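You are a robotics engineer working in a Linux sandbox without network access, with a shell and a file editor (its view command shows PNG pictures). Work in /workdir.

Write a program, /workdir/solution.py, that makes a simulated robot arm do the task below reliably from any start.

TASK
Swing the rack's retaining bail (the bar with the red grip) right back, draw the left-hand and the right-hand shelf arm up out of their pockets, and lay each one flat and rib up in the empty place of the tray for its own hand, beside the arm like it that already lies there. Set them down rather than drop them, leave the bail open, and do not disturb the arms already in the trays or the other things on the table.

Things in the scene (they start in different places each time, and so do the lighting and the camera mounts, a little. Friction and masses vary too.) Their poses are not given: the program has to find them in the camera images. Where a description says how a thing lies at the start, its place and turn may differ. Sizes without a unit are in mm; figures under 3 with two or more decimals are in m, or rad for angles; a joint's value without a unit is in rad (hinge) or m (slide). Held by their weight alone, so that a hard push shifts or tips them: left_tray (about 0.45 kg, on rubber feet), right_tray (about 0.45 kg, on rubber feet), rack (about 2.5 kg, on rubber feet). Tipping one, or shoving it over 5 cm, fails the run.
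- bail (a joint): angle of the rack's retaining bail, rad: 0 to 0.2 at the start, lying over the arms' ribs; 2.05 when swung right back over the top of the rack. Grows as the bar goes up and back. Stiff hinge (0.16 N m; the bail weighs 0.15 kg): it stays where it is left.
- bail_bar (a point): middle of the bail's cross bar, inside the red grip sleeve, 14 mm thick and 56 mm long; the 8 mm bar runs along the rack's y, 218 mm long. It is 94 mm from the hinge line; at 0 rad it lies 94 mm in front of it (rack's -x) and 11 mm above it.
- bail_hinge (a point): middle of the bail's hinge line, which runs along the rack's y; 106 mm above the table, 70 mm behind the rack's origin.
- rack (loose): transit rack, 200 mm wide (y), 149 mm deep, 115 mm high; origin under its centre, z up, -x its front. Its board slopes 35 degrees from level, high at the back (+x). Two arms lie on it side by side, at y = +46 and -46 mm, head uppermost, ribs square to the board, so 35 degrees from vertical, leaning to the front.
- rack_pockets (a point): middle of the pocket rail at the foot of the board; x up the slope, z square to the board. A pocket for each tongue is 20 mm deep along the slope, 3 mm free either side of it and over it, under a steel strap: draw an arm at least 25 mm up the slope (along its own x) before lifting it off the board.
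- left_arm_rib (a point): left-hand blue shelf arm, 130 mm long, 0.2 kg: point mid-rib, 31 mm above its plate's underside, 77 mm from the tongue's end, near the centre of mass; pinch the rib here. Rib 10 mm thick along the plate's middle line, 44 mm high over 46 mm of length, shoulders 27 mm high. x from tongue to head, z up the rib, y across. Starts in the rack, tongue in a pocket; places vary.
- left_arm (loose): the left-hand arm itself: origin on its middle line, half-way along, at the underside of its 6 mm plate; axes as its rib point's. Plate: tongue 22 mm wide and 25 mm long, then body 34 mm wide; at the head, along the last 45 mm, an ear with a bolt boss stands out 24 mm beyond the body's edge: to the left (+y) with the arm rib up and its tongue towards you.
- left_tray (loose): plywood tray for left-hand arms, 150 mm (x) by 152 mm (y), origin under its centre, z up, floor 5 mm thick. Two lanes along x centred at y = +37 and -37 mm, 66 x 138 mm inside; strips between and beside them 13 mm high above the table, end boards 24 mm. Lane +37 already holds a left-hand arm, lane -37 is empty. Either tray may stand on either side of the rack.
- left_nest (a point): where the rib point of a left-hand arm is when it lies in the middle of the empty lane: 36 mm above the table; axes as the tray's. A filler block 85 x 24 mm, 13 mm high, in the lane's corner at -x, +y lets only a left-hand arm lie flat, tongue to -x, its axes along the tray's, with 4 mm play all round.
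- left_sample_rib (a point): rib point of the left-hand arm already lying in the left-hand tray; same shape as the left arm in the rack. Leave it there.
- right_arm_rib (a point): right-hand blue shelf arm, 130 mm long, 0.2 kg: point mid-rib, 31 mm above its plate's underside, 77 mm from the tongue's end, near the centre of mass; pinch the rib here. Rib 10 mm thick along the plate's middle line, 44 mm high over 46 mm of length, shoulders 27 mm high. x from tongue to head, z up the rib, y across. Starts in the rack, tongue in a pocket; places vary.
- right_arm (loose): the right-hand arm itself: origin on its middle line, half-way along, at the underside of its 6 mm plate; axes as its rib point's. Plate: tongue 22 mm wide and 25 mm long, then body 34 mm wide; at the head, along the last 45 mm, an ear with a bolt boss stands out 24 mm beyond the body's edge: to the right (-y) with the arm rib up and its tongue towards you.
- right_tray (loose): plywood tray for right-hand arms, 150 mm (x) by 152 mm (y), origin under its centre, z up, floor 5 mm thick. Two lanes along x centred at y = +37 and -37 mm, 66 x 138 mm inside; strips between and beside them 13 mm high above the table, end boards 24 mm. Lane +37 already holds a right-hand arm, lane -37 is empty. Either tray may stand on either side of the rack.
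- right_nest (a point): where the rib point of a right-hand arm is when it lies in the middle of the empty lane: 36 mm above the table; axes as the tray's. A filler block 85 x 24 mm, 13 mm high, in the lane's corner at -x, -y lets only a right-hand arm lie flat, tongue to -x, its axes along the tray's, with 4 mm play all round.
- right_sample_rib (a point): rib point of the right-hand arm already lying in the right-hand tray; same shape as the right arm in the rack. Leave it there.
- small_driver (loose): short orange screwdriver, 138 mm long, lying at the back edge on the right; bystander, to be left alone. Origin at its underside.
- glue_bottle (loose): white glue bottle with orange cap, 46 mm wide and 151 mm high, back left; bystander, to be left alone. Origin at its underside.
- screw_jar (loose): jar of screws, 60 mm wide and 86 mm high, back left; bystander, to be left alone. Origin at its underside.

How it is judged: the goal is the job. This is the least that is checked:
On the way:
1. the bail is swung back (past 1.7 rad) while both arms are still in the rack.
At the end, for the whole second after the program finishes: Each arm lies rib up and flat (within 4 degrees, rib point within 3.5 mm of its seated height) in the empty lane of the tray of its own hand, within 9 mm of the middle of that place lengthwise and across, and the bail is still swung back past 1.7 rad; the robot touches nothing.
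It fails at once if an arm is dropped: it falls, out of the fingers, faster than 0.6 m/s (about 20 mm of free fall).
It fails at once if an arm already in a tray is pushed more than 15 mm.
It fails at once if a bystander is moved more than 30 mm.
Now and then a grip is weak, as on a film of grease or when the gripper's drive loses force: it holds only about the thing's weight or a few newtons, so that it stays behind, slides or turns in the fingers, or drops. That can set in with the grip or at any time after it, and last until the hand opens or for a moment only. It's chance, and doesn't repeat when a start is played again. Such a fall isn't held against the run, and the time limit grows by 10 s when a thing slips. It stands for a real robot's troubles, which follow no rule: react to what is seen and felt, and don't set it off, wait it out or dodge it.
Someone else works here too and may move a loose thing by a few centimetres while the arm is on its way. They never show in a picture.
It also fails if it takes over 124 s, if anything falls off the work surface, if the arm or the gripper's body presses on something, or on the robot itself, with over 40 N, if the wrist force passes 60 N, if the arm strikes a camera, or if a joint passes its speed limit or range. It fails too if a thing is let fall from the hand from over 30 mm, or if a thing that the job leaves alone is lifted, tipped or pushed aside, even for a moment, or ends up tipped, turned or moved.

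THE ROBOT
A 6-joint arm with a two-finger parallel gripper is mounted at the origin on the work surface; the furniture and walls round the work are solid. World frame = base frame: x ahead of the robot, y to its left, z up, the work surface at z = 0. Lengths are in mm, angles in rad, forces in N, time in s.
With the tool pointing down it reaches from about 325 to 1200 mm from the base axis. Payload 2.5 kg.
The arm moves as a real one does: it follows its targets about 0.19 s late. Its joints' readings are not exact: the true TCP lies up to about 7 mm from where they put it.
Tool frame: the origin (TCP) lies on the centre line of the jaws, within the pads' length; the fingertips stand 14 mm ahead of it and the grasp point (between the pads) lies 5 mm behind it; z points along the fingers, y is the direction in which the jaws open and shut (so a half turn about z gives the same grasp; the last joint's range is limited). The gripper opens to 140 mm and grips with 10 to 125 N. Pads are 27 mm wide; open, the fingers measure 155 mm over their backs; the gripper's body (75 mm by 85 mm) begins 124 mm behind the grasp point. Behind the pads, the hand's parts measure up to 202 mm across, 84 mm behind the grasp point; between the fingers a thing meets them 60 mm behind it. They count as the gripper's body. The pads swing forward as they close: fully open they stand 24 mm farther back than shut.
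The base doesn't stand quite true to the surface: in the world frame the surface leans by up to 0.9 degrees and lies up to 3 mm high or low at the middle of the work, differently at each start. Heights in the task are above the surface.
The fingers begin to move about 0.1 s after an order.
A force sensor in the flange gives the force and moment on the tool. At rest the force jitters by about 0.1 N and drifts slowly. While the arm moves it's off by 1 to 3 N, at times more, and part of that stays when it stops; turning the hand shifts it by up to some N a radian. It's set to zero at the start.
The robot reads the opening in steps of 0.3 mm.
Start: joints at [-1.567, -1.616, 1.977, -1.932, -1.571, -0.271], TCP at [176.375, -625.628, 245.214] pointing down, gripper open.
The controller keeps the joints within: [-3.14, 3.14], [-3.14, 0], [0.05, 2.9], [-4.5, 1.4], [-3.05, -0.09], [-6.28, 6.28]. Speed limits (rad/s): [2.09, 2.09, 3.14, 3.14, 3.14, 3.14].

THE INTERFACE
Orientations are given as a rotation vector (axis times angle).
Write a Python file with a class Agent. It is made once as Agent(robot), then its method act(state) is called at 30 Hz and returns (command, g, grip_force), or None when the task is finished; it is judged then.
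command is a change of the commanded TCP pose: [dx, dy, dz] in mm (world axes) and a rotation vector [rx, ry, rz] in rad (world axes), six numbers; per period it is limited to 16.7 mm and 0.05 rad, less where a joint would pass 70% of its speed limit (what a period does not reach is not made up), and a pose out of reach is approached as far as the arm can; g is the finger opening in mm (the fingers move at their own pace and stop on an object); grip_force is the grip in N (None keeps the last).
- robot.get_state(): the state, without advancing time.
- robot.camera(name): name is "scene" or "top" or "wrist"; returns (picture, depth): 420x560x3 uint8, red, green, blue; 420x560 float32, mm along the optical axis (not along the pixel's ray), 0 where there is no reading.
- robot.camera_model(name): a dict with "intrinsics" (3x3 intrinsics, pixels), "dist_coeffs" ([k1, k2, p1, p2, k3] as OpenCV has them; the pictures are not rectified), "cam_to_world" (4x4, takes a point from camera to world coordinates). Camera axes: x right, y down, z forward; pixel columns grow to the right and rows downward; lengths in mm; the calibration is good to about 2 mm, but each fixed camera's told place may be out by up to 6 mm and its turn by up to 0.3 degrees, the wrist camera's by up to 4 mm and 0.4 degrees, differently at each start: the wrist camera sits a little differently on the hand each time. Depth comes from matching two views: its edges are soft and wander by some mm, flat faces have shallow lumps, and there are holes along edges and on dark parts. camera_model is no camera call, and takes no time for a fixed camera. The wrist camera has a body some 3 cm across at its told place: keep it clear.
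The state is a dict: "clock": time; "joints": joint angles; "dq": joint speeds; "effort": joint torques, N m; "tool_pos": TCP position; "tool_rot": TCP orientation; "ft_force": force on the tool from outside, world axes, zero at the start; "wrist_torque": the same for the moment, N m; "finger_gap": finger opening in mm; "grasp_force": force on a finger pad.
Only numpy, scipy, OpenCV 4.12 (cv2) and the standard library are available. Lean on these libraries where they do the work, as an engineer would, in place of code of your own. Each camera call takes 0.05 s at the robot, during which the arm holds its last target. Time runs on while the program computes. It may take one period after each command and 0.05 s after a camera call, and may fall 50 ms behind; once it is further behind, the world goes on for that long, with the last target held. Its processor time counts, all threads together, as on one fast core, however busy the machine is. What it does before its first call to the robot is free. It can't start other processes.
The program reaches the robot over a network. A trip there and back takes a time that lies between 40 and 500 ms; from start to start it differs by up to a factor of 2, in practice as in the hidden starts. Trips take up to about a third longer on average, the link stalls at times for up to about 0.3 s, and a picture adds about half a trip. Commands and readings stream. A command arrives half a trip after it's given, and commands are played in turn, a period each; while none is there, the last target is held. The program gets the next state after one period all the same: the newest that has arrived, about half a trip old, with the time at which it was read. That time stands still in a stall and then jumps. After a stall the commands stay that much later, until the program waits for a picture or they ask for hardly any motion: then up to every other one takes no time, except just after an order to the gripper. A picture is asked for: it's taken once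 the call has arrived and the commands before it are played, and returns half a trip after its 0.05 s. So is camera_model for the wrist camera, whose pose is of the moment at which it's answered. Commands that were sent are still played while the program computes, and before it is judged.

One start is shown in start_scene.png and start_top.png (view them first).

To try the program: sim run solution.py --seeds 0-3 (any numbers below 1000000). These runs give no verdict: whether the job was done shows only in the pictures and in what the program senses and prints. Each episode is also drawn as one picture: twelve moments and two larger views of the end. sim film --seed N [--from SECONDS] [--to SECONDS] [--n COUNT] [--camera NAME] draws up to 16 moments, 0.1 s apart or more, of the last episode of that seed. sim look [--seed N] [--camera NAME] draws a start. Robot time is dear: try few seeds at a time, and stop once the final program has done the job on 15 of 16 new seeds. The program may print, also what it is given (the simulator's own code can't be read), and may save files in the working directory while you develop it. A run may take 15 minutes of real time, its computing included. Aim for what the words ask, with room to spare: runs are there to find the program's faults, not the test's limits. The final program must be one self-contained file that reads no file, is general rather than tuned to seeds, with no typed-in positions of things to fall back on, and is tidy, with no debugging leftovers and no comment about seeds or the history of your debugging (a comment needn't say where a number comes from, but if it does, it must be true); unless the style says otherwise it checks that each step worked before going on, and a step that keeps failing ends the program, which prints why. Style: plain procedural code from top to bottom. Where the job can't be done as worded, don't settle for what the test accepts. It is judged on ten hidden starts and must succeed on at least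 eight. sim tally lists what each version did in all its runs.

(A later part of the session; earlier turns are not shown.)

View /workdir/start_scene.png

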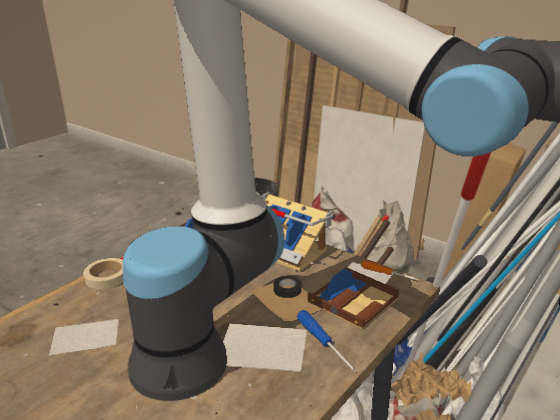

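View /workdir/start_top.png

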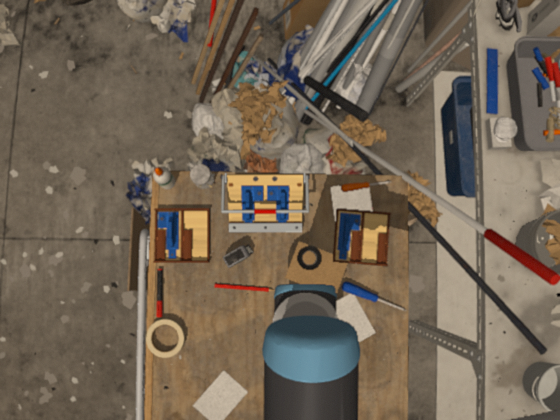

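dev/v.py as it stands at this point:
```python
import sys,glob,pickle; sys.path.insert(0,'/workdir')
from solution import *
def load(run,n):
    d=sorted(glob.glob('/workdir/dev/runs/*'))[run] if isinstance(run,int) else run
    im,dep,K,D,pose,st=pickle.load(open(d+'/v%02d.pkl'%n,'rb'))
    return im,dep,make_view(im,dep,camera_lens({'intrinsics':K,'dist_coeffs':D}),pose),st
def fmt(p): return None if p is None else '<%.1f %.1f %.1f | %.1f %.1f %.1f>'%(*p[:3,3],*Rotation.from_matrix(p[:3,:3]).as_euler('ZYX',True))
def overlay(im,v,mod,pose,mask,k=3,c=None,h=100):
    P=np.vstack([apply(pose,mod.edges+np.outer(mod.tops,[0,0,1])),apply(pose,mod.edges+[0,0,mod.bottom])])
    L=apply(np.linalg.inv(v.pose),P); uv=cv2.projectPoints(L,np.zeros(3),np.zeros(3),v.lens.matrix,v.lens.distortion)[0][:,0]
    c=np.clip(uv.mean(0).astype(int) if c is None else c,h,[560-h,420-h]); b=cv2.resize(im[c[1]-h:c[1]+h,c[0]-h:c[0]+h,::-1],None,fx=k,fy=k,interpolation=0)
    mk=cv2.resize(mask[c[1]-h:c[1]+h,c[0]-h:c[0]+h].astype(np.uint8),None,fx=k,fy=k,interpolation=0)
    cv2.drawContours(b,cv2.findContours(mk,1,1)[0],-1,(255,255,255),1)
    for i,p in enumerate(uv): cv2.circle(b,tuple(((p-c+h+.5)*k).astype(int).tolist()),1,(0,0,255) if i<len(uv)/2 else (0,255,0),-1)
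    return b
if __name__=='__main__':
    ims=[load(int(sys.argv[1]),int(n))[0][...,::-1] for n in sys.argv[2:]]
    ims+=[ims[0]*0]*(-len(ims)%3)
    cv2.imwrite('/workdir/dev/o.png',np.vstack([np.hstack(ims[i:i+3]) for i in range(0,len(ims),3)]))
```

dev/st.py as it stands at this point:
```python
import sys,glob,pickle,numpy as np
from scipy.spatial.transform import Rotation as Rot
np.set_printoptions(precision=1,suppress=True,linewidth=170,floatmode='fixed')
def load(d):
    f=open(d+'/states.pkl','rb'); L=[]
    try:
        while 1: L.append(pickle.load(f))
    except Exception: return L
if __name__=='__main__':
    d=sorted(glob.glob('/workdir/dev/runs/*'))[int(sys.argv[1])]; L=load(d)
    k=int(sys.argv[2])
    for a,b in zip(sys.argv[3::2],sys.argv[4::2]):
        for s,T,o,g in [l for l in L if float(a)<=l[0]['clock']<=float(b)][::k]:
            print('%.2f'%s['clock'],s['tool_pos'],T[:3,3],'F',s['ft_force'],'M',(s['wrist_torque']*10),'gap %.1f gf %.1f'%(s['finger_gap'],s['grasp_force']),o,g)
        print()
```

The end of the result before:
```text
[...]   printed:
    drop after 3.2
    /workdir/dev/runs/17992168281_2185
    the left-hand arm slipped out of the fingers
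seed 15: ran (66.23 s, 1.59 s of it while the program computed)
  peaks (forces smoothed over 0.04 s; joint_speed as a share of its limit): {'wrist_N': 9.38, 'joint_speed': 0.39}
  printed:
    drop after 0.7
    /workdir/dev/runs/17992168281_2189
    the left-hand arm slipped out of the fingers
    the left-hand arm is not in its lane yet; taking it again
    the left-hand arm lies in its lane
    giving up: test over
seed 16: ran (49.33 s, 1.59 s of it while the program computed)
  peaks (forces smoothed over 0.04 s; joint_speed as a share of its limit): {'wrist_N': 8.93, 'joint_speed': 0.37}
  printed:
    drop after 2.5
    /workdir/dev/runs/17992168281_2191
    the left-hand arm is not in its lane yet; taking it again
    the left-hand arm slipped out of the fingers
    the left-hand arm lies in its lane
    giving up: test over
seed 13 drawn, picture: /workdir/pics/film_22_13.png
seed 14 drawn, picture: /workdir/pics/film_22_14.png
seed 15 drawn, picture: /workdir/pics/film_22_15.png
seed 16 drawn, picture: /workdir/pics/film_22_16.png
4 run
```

```bash
cd /workdir/dev/runs; ls | tail -4; for d in 17992168281_2185 17992168281_2189 17992168281_2191; do echo == $d; sed -n '/see_in_hand/,$p' $d/log.txt | grep -v -e match_tray -e refine | head -40; done; cd ..; python3 - <<'E'
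from v import *
ims=[]
for d,ks in (('17992168281_2186',(7,8,9)),('17992168281_2189',(7,8,9)),('17992168281_2191',(6,9,10))):
    for k in ks:
        try: ims.append(load('runs/'+d,k)[0][...,::-1])
        except Exception: ims.append(ims[0]*0)
cv2.imwrite('o.png',np.vstack([np.hstack(ims[i:i+3]) for i in (0,3,6)]))
E
python3 st.py -4 2 33.6 37; python3 st.py -1 3 28.5 32
```

View /workdir/dev/o.png

```text
17992168281_2185
17992168281_2186
17992168281_2189
17992168281_2191
== 17992168281_2185
 30.96     see_in_hand <-0.4 -0.4 -5.3 | 0.4 12.9 179.7>
 31.91 pick -> <-0.4 -0.4 -5.3 | 0.4 12.9 179.7> peakF [-6.6  0.3  6.1] gap 9.3 gf 18.8 q3 2.70 z 122.68
 34.68 VIEW 7 <414.7 -238.5 87.1 | -4.2 12.3 179.8> dq 0.0021
 34.68     see_in_hand <0.9 -0.4 -2.0 | 0.2 14.0 -179.8>
== 17992168281_2189
 34.97     see_in_hand <0.3 -0.0 -5.4 | 0.5 12.6 -179.8>
 35.88 pick -> <0.3 -0.0 -5.4 | 0.5 12.6 -179.8> peakF [-5.   0.6  4.8] gap 9.3 gf 18.9 q3 2.74 z 107.05
 39.73 VIEW 7 <436.6 46.4 240.0 | -5.7 -0.0 180.0> dq 0.0018
 39.73 search -> <380.3 83.1 59.5 | 21.0 -28.4 -11.8> peakF [-0.1 -4.   0.8] gap 139.9 gf 0.0 q3 2.30 z 240.00
 39.73 is_seated False <-20.2 332.6 20.8 | 22.1 -27.4 -13.1>
 42.64 VIEW 8 <360.1 89.3 121.0 | 18.2 -15.7 169.2> dq 0.0017
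 45.77 feel_along -> False peakF [-0.6 -0.9  1.2] gap 20.9 gf 0.0 q3 2.80 z 53.30
 46.67 pinch -> True peakF [-4.1 -7.2  7.9] gap 9.3 gf 20.6 q3 2.80 z 53.19
 48.84 feel_along -> False peakF [ 3.4 -3.  -6.7] gap 9.3 gf 19.9 q3 2.80 z 68.67
 49.94 VIEW 9 <407.4 91.9 68.7 | 18.2 -15.5 168.4> dq 0.0006
 49.94     see_in_hand <0.2 -0.2 -5.4 | 0.5 12.4 -179.9>
 50.96 pick -> <0.2 -0.2 -5.4 | 0.5 12.4 -179.9> peakF [-4.6 -7.7  7.5] gap 9.3 gf 19.9 q3 2.80 z 78.38
 54.87 VIEW 10 <396.0 -250.4 81.1 | 0.3 11.9 -178.5> dq 0.0022
 54.87     see_in_hand <-0.1 -0.3 -4.9 | 0.3 13.0 -179.7>
 57.31 VIEW 11 <392.7 -256.0 44.6 | -2.9 13.6 -179.1> dq 0.0012
 57.31     see_in_hand <-0.1 -0.2 -5.2 | 0.7 12.6 -179.8>
 59.74 feel_along -> False peakF [ 0.9 -0.2 -0.7] gap 9.3 gf 19.9 q3 2.38 z 22.37
 61.64 feel_along -> True peakF [0.7 1.1 3.9] gap 9.3 gf 20.3 q3 2.38 z 21.04
 62.26 open_hand -> None peakF [-0.4  1.4  4.6] gap 19.9 gf 0.0 q3 2.38 z 21.01
 63.00 place -> None peakF [ 0.3  3.3 10.7] gap 20.9 gf 0.0 q3 2.68 z 22.92
 64.54 VIEW 12 <392.7 -255.7 91.2 | -2.5 13.0 -178.9> dq 0.0010
 64.54 is_seated True <0.7 -0.3 0.3 | 0.7 -0.1 -0.1>
== 17992168281_2191
 30.28     see_in_hand None
 31.64 open_hand -> None peakF [ 0.7 -0.3  1.4] gap 20.4 gf 0.0 q3 2.65 z 107.92
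 32.13 pick -> None peakF [-0.4  1.1  3.7] gap 20.9 gf 0.0 q3 2.71 z 108.28
 33.46 VIEW 7 <462.9 5.3 163.9 | -5.3 -21.1 -179.6> dq 0.0009
 33.46 is_seated False <25.6 -269.2 50.4 | -10.2 -34.5 1.7>
 35.17 VIEW 8 <432.9 7.3 154.6 | -5.4 -21.5 -179.5> dq 0.0017
 37.89 feel_along -> False peakF [ 1.   0.1 -1.2] gap 20.9 gf 0.0 q3 2.71 z 89.81
 38.73 pinch -> True peakF [-2.   1.1  1.7] gap 9.3 gf 20.7 q3 2.71 z 89.49
 40.76 feel_along -> False peakF [ 1.9 -0.2 -4.5] gap 9.3 gf 20.2 q3 2.71 z 107.85
 41.71 VIEW 9 <484.0 3.0 108.0 | -5.4 -21.3 -179.7> dq 0.0009
 41.71     see_in_hand <-0.2 0.5 -5.2 | 0.5 12.4 -179.7>
 42.62 pick -> <-0.2 0.5 -5.2 | 0.5 12.4 -179.7> peakF [ 0.3  0.1 -3.6] gap 9.3 gf 20.2 q3 2.71 z 124.65
 47.64 VIEW 10 <411.5 271.8 240.0 | -5.3 0.0 180.0> dq 0.0010
 47.64 search -> <415.7 275.0 35.6 | 5.3 0.8 0.3> peakF [-1.  -1.3 -2.6] gap 139.9 gf 0.0 q3 2.27 z 240.00
 47.64 is_seated True <-0.4 1.0 0.2 | 1.0 0.0 0.8>
33.62 [ 424.6 -193.7  108.3] [ 414.8 -238.6   87.3] F [ 1.0 -0.6 -2.1] M [-1.7 -6.4  0.1] gap 9.3 gf 18.8 0.0 18.0
33.67 [ 422.6 -202.4  102.2] [ 414.8 -238.6   87.3] F [-0.4  0.4 -1.3] M [-1.5 -6.2  0.2] gap 9.3 gf 18.8 0.0 18.0
33.74 [ 420.2 -212.7   96.1] [ 414.8 -238.6   87.3] F [ 0.3  0.1 -3.2] M [-1.7 -6.3  0.2] gap 9.3 gf 18.8 0.0 18.0
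33.82 [ 418.1 -222.3   91.7] [ 414.8 -238.6   87.3] F [-0.3 -1.1 -2.8] M [-1.7 -6.2  0.3] gap 9.3 gf 18.8 0.0 18.0
33.88 [ 416.8 -228.8   89.6] [ 414.8 -238.6   87.3] F [-0.4 -1.3 -2.0] M [-1.8 -6.0  0.2] gap 9.3 gf 18.8 0.0 18.0
33.96 [ 415.7 -233.6   88.2] [ 414.8 -238.6   87.3] F [ 0.1 -0.6 -2.3] M [-1.7 -6.1  0.3] gap 9.3 gf 18.8 0.0 18.0
34.02 [ 415.2 -236.0   87.7] [ 414.8 -238.6   87.3] F [ 1.0 -0.2 -1.2] M [-1.1 -6.1  0.1] gap 9.3 gf 18.8 0.0 18.0
34.09 [ 414.9 -237.3   87.4] [ 414.8 -238.6   87.3] F [ 0.0  0.2 -1.1] M [-0.8 -6.2  0.1] gap 9.3 gf 18.8 0.0 18.0
34.16 [ 414.8 -237.9   87.3] [ 414.8 -239.0   87.4] F [ 0.3  0.3 -1.6] M [-0.6 -6.2  0.1] gap 9.3 gf 18.8 0.0 18.0
34.95 [ 414.7 -238.5   87.1] [ 414.6 -241.9   88.1] F [ 0.7  0.6 -1.8] M [-0.3 -6.2 -0.1] gap 9.3 gf 18.8 0.0 18.0
35.02 [ 414.7 -238.5   87.1] [ 414.5 -245.4   89.0] F [ 0.7  0.7 -1.7] M [-0.4 -6.2 -0.1] gap 9.3 gf 18.8 0.0 18.0
35.10 [ 414.7 -238.5   87.1] [ 414.5 -247.0   89.4] F [ 0.7  0.5 -1.7] M [-0.4 -6.2 -0.1] gap 9.3 gf 18.8 0.0 18.0
35.17 [ 414.7 -238.5   87.1] [ 414.5 -247.0   87.3] F [ 0.5  0.4 -1.8] M [-0.4 -6.2 -0.1] gap 9.3 gf 18.8 0.0 18.0
35.21 [ 414.7 -238.5   87.1] [ 414.5 -247.0   81.4] F [ 0.4  0.3 -1.9] M [-0.4 -6.2 -0.1] gap 9.3 gf 18.8 0.0 18.0
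35.27 [ 414.7 -238.5   87.1] [ 414.5 -247.0   73.4] F [ 0.3  0.5 -2.1] M [-0.4 -6.2 -0.1] gap 9.3 gf 18.8 0.0 18.0
35.34 [ 414.7 -238.6   87.2] [ 414.6 -246.9   65.4] F [ 0.5  0.6 -1.8] M [-0.1 -6.1 -0.1] gap 9.3 gf 18.8 0.0 18.0
35.37 [ 414.6 -238.6   87.2] [ 414.6 -246.9   59.5] F [ 0.1  0.8 -0.6] M [ 0.3 -4.5 -0.3] gap 10.3 gf 0.0 0.0 18.0
35.43 [ 414.6 -239.6   87.5] [ 414.6 -246.9   57.4] F [ 0.3  0.2 -0.0] M [ 0.6 -4.7 -0.2] gap 10.9 gf 0.0 0.0 18.0
35.52 [ 414.6 -242.3   88.2] [ 414.6 -246.9   57.4] F [0.1 1.0 0.2] M [-0.6 -5.3  0.1] gap 11.1 gf 0.0 0.0 18.0
35.59 [ 414.6 -244.1   88.7] [ 414.6 -246.9   57.4] F [ 0.7 -0.4 -0.1] M [-0.7 -5.4  0.1] gap 11.1 gf 0.0 0.0 18.0
35.73 [ 414.7 -246.4   87.1] [ 414.6 -246.9   57.9] F [0.3 0.4 1.1] M [-0.6 -5.2 -0.0] gap 0.0 gf 0.0 0.0 18.0
35.78 [ 414.8 -246.8   83.8] [ 414.6 -246.9   61.6] F [0.8 0.2 0.7] M [-0.5 -5.2 -0.0] gap 0.0 gf 0.0 0.0 18.0
35.83 [ 414.8 -246.9   79.8] [ 414.6 -246.9   68.9] F [-0.2  0.3  1.2] M [-0.4 -5.3  0.0] gap 0.0 gf 0.0 0.0 18.0

28.52 [466.1   5.5  95.5] [482.3   3.9 106.5] F [1.3 2.2 0.6] M [ 2.6 11.6  0.7] gap 9.5 gf 12.4 0.0 18.0
28.63 [469.7   5.2  97.9] [483.7   3.8 107.5] F [1.3 2.3 0.2] M [ 2.6 11.2  0.7] gap 9.5 gf 11.9 0.0 18.0
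28.72 [472.3   4.9  99.7] [484.4   3.7 107.9] F [2.2 1.9 0.5] M [ 2.5 10.9  0.7] gap 9.5 gf 11.4 0.0 18.0
28.83 [475.8   4.6 102.1] [484.4   3.7 108.0] F [2.1 2.6 0.2] M [ 2.5 10.3  0.8] gap 9.5 gf 10.8 0.0 18.0
28.93 [478.2   4.4 103.7] [484.4   3.7 108.0] F [2.2 1.9 0.1] M [ 2.4 11.1  0.7] gap 9.5 gf 12.5 0.0 18.0
29.03 [480.4   4.2 105.2] [484.4   3.7 108.0] F [1.6 2.1 0.0] M [ 2.3 11.3  0.6] gap 9.3 gf 12.5 0.0 18.0
29.13 [482.2   4.0 106.4] [484.4   3.7 108.0] F [1.8 2.3 0.9] M [ 2.3 11.2  0.7] gap 9.3 gf 12.5 0.0 18.0
29.23 [483.4   3.9 107.2] [484.4   3.7 108.0] F [2.0 2.5 1.1] M [ 2.3 11.2  0.6] gap 9.3 gf 12.5 0.0 18.0
29.32 [483.9   3.8 107.6] [484.4   3.7 108.0] F [1.9 2.0 0.2] M [ 2.4 11.5  0.6] gap 9.3 gf 12.5 0.0 18.0
29.43 [484.1   3.8 107.7] [484.4   3.7 108.0] F [1.7 2.3 0.1] M [ 2.3 11.5  0.6] gap 9.3 gf 12.5 0.0 18.0
29.51 [484.2   3.8 107.7] [484.4   3.7 108.0] F [1.7 2.3 0.2] M [ 2.6 11.6  0.7] gap 9.3 gf 12.5 0.0 18.0
29.62 [484.2   3.8 107.8] [484.4   3.7 108.0] F [ 1.7  2.4 -0.0] M [ 2.3 11.4  0.6] gap 9.3 gf 12.5 0.0 18.0
29.72 [484.2   3.8 107.8] [484.4   3.7 108.0] F [1.7 2.4 0.1] M [ 2.2 11.3  0.6] gap 9.3 gf 12.5 0.0 18.0
30.66 [484.2   3.8 107.8] [484.4   3.7 108.0] F [2.0 2.2 0.1] M [ 2.2 11.5  0.5] gap 9.3 gf 12.6 0.0 18.0
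30.74 [484.2   3.8 107.8] [484.4   3.7 108.0] F [ 1.7  2.0 -0.0] M [ 2.2 11.4  0.6] gap 9.3 gf 12.6 0.0 18.0
30.91 [484.2   3.8 107.8] [484.4   3.7 108.0] F [1.9 2.4 0.1] M [ 2.2 11.5  0.6] gap 9.3 gf 12.6 0.0 18.0
30.99 [484.2   3.8 107.8] [484.4   3.7 108.0] F [ 1.6  2.3 -0.0] M [ 2.2 11.4  0.5] gap 9.3 gf 12.6 0.0 18.0
31.10 [484.2   3.8 107.8] [484.4   3.7 108.0] F [1.7 2.2 0.0] M [ 2.2 11.4  0.5] gap 9.3 gf 12.6 0.0 18.0
31.21 [484.2   3.8 107.8] [484.4   3.7 108.0] F [ 1.9  2.0 -0.1] M [ 2.2 11.5  0.5] gap 9.3 gf 12.6 21.0 18.0
31.31 [484.2   3.8 107.8] [484.4   3.7 108.0] F [1.5 2.3 0.2] M [ 2.2 11.4  0.6] gap 9.3 gf 12.6 21.0 18.0
31.40 [484.2   3.8 107.8] [484.4   3.7 108.0] F [1.7 2.0 0.2] M [ 2.2 11.5  0.5] gap 9.3 gf 12.6 21.0 18.0
31.48 [484.2   3.8 107.8] [484.4   3.7 108.0] F [ 1.8  2.4 -0.1] M [ 2.2 11.4  0.6] gap 9.3 gf 12.6 21.0 18.0
31.57 [484.2   3.8 107.8] [484.4   3.7 108.0] F [2.0 2.2 0.1] M [ 2.2 11.4  0.6] gap 9.3 gf 12.6 21.0 18.0
31.71 [484.4   3.8 108.0] [482.8   3.9 112.2] F [2.2 2.1 1.3] M [1.2 7.4 0.4] gap 20.9 gf 0.0 21.0 18.0
31.81 [484.4   3.7 108.0] [478.4   4.2 123.5] F [2.7 1.8 1.2] M [1.1 7.4 0.4] gap 20.9 gf 0.0 21.0 18.0
31.89 [484.4   3.7 108.0] [472.6   4.6 138.5] F [2.6 2.1 1.3] M [1.2 7.5 0.5] gap 20.9 gf 0.0 21.0 18.0
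31.99 [484.4   3.7 108.0] [467.1   5.0 152.8] F [2.7 1.6 1.4] M [1.2 7.5 0.5] gap 20.9 gf 0.0 21.0 18.0
```

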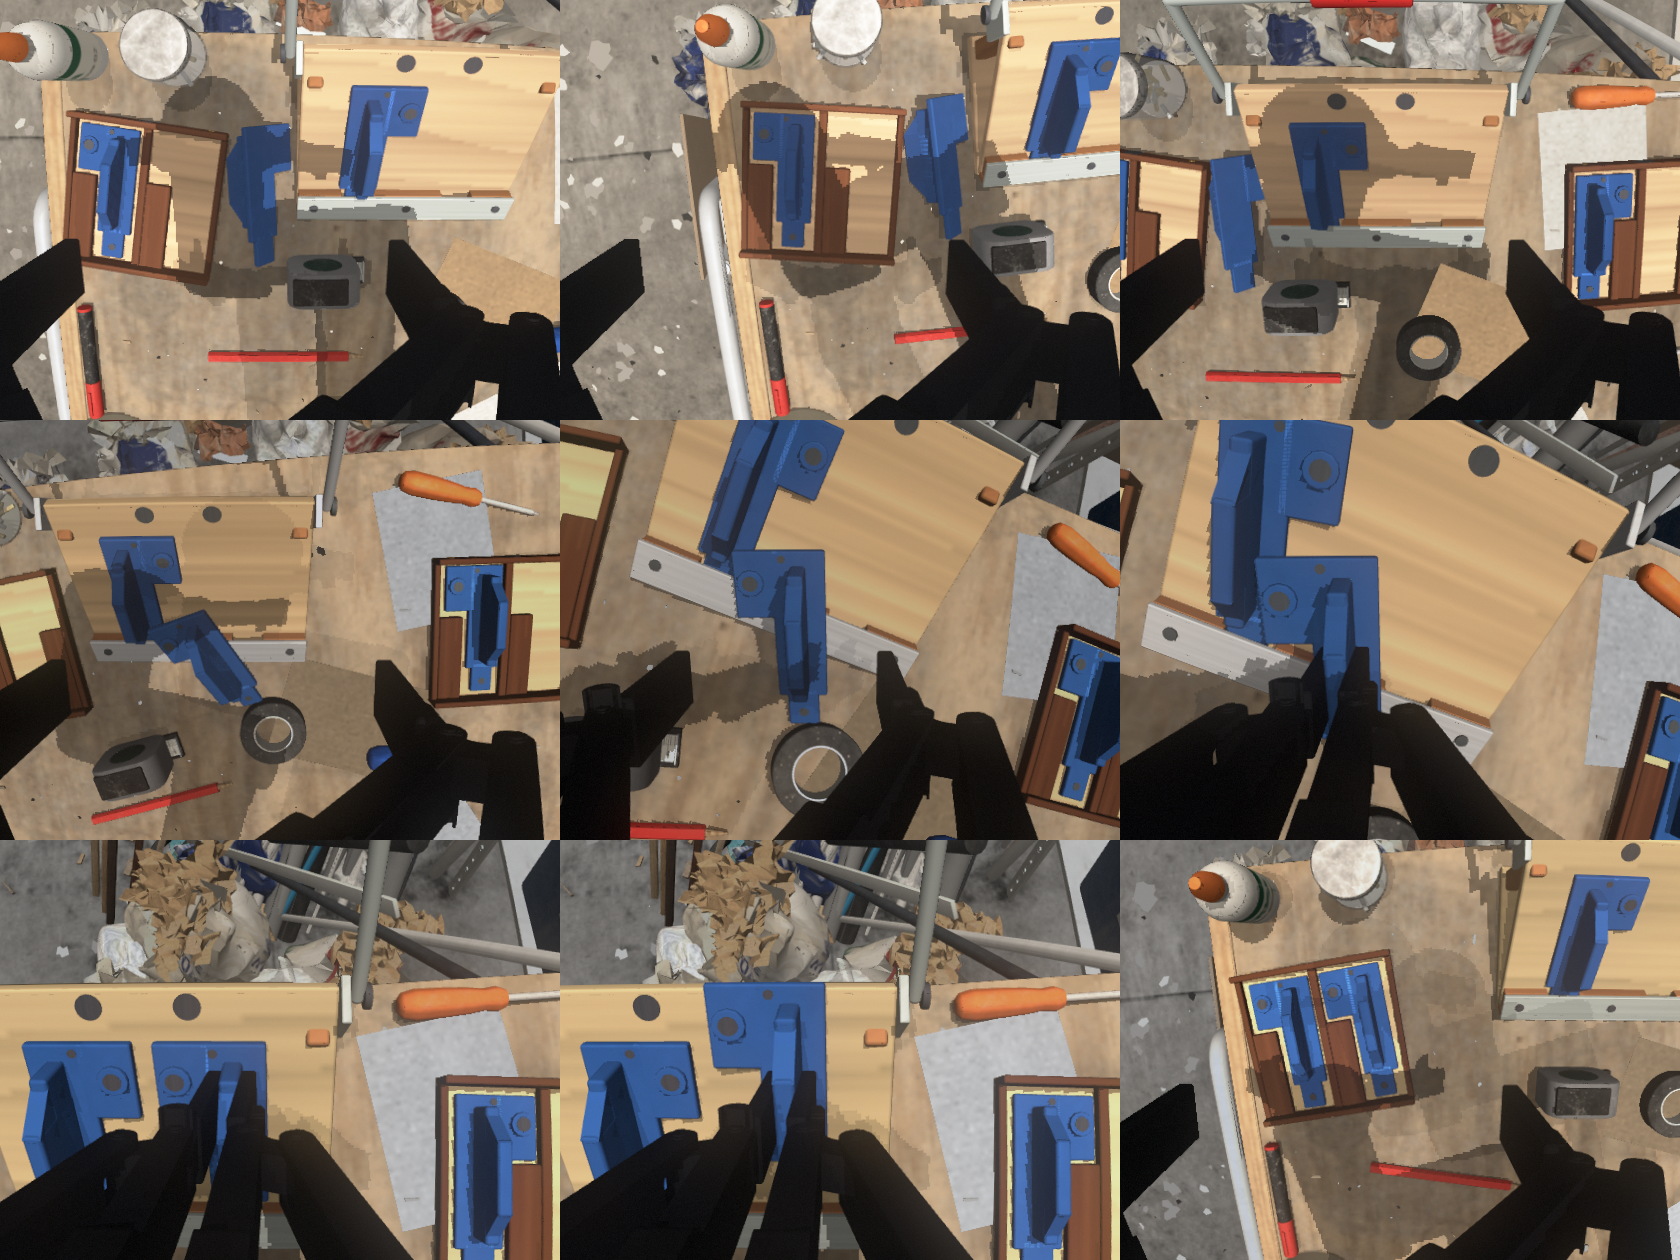

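```bash
cd /workdir/dev; python3 st.py -4 3 31 33.7 | cut -c1-150; cat > ev.py <<'E'
from st import *
for d in sorted(glob.glob('/workdir/dev/runs/*'))[int(sys.argv[1]):]:
    L=load(d); segs=[]; cur=None
    for s,T,o,g in L:
        if o==0 and 6<s['finger_gap']<15 and s['grasp_force']>0:
            if cur is None: cur=[]; segs.append((g,cur))
            cur.append((s['clock'],s['grasp_force']))
        elif o>0: cur=None
    out=[]
    for g,c in segs:
        c=np.array(c); low=c[3:][c[3:,1]<0.88*g]
        out.append('%g:%.0f-%.0f'%(g,c[0,0],c[-1,0])+(' WEAK(+%.1f..+%.1f, %.1f)'%(low[0,0]-c[0,0],low[-1,0]-c[0,0],low[:,1].min()) if len(low) else ''))
    print(d[-4:],' | '.join(out))
E
python3 ev.py 0
```

```text
31.02 [496.3  -6.4 105.3] [495.5  -6.4 106.8] F [ 0.9  0.1 -1.6] M [-0.2 11.6 -0.2] gap 9.3 gf 18.9 0.0 18.0
31.06 [496.3  -6.4 105.3] [492.9  -6.4 110.5] F [ 0.4  0.1 -1.7] M [-0.2 11.5 -0.2] gap 9.3 gf 18.9 0.0 18.0
31.16 [496.3  -6.4 105.3] [488.8  -6.4 116.3] F [ 0.4  0.2 -1.9] M [-0.2 11.4 -0.1] gap 9.3 gf 18.9 0.0 18.0
31.25 [496.3  -6.4 105.3] [483.7  -6.4 123.5] F [ 0.7  0.3 -2.0] M [-0.3 11.5 -0.2] gap 9.3 gf 18.9 0.0 18.0
31.42 [496.0  -6.3 105.4] [478.1  -6.3 131.4] F [ 0.2  0.7 -2.4] M [-0.1 12.0 -0.1] gap 9.3 gf 18.9 0.0 18.0
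31.52 [495.0  -6.3 106.4] [472.6  -6.3 139.2] F [ 0.3  0.7 -2.4] M [-0.3 11.8 -0.3] gap 9.3 gf 18.9 0.0 18.0
31.62 [492.8  -6.3 109.2] [467.8  -6.3 146.0] F [-1.0  1.0 -3.1] M [-0.3 10.7 -0.2] gap 9.3 gf 18.9 0.0 18.0
31.73 [489.6  -6.4 113.8] [464.2  -6.3 151.2] F [ 0.8  1.0 -2.5] M [-0.2  9.1 -0.1] gap 9.3 gf 18.9 0.0 18.0
31.82 [486.8  -6.6 119.4] [462.1  -6.3 154.1] F [ 1.8  0.6 -2.3] M [-0.7  5.4 -0.3] gap 9.3 gf 18.9 0.0 18.0
31.91 [483.8  -6.3 122.7] [461.6  -6.5 154.7] F [-0.2  1.0 -3.4] M [-0.4  6.1 -0.1] gap 9.3 gf 18.8 0.0 18.0
31.92 [483.4  -6.3 123.1] [460.8 -10.8 154.7] F [-0.4  1.0 -3.2] M [-0.4  5.9 -0.1] gap 9.3 gf 18.8 0.0 18.0
32.12 [474.3  -6.3 136.1] [459.0 -19.8 154.7] F [ 0.7 -0.3 -1.8] M [-0.6 -0.2 -0.1] gap 9.3 gf 18.9 0.0 18.0
32.22 [469.7  -6.3 142.8] [456.2 -33.4 154.7] F [ 2.6 -0.7 -2.7] M [-0.6 -2.8 -0.2] gap 9.3 gf 18.9 0.0 18.0
32.32 [466.3  -6.3 148.2] [452.7 -50.9 154.7] F [ 1.3  0.4 -2.5] M [-0.7 -4.8  0.0] gap 9.3 gf 18.9 0.0 18.0
32.42 [463.7  -6.3 151.8] [448.5 -71.5 154.7] F [ 0.7  1.2 -2.0] M [-0.6 -5.9 -0.0] gap 9.3 gf 18.9 0.0 18.0
32.52 [462.5  -6.6 153.4] [443.9 -94.3 154.7] F [ 0.4  1.1 -1.9] M [-0.0 -6.5 -0.1] gap 9.3 gf 18.9 0.0 18.0
32.62 [461.4  -9.1 154.2] [ 439.1 -118.4  154.7] F [ 0.3  0.9 -1.5] M [ 0.7 -6.2 -0.2] gap 9.3 gf 17.5 0.0 18.0
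32.73 [459.8 -16.1 154.4] [ 434.2 -142.6  148.1] F [ 0.3  2.3 -2.8] M [ 0.7 -6.7 -0.4] gap 9.3 gf 18.8 0.0 18.0
32.77 [458.8 -21.0 154.5] [ 429.4 -166.0  131.7] F [-0.5  1.8 -3.2] M [ 0.7 -6.6 -0.4] gap 9.3 gf 18.8 0.0 18.0
32.88 [456.2 -34.0 154.5] [ 425.1 -187.4  113.1] F [ 0.9  1.3 -2.5] M [ 0.6 -6.6 -0.2] gap 9.3 gf 18.8 0.0 18.0
33.01 [451.7 -57.1 154.6] [ 421.4 -206.0   98.7] F [ 1.3  0.5 -4.2] M [ 0.2 -6.6 -0.2] gap 9.3 gf 18.8 0.0 18.0
33.10 [448.0 -76.0 154.6] [ 418.3 -221.0   90.8] F [ 0.9  0.8 -2.3] M [ 0.1 -6.5 -0.2] gap 9.3 gf 18.8 0.0 18.0
33.20 [443.6 -98.6 154.5] [ 416.2 -231.6   87.8] F [ 0.8  1.1 -2.4] M [-0.2 -6.2 -0.1] gap 9.3 gf 18.8 0.0 18.0
33.29 [ 439.5 -120.3  152.1] [ 415.0 -237.5   87.3] F [ 0.2 -0.2 -1.1] M [-0.4 -5.8  0.0] gap 9.3 gf 18.8 0.0 18.0
33.38 [ 435.3 -142.1  144.1] [ 414.8 -238.6   87.3] F [-1.2  0.5 -1.4] M [-0.7 -5.9 -0.0] gap 9.3 gf 18.8 0.0 18.0
33.52 [ 428.8 -173.9  123.1] [ 414.8 -238.6   87.3] F [-1.1  1.2 -2.1] M [-1.2 -6.3  0.2] gap 9.3 gf 18.8 0.0 18.0
33.62 [ 424.6 -193.7  108.3] [ 414.8 -238.6   87.3] F [ 1.0 -0.6 -2.1] M [-1.7 -6.4  0.1] gap 9.3 gf 18.8 0.0 18.0

1357 12:14-17 | 12:29-30 | 12:43-46 | 40:57-61 WEAK(+0.6..+4.0, 9.7) | 40:69-83 | 40:92-107
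1472 10:12-19 | 18:29-43 | 18:52-69
1473 10:12-17 | 18:28-44 | 18:55-69
1476 10:14-18 | 18:30-47 | 18:57-75
1607 10:13-18 | 18:30-47 | 18:59-74
1609 10:13-18 | 18:29-50
1603 10:13-19 | 18:32-57 | 18:68-90
1606 10:13-19 | 18:31-48 | 18:58-62 WEAK(+0.4..+4.2, 11.8) | 18:71-87
1640 10:14-20 | 18:32-49 | 18:59-76
1661 10:14-20 | 18:33-56
1684 10:12-17
1692 10:14-20 | 18:32-55
2027 10:14-20 | 18:33-38
2025 10:12-17 | 18:28-33 WEAK(+2.9..+5.9, 0.6)
2026 10:13-19 | 18:31-38 WEAK(+7.0..+7.0, 0.5)
2028 10:12-17 | 18:27-36
2185 10:12-17 | 18:27-35
2186 10:14-19 | 18:31-38 WEAK(+6.4..+6.4, 3.3)
2189 10:13-19 | 18:31-36 | 18:46-62
2191 10:12-17 | 18:27-31 WEAK(+0.3..+4.0, 10.7) | 18:38-45
```

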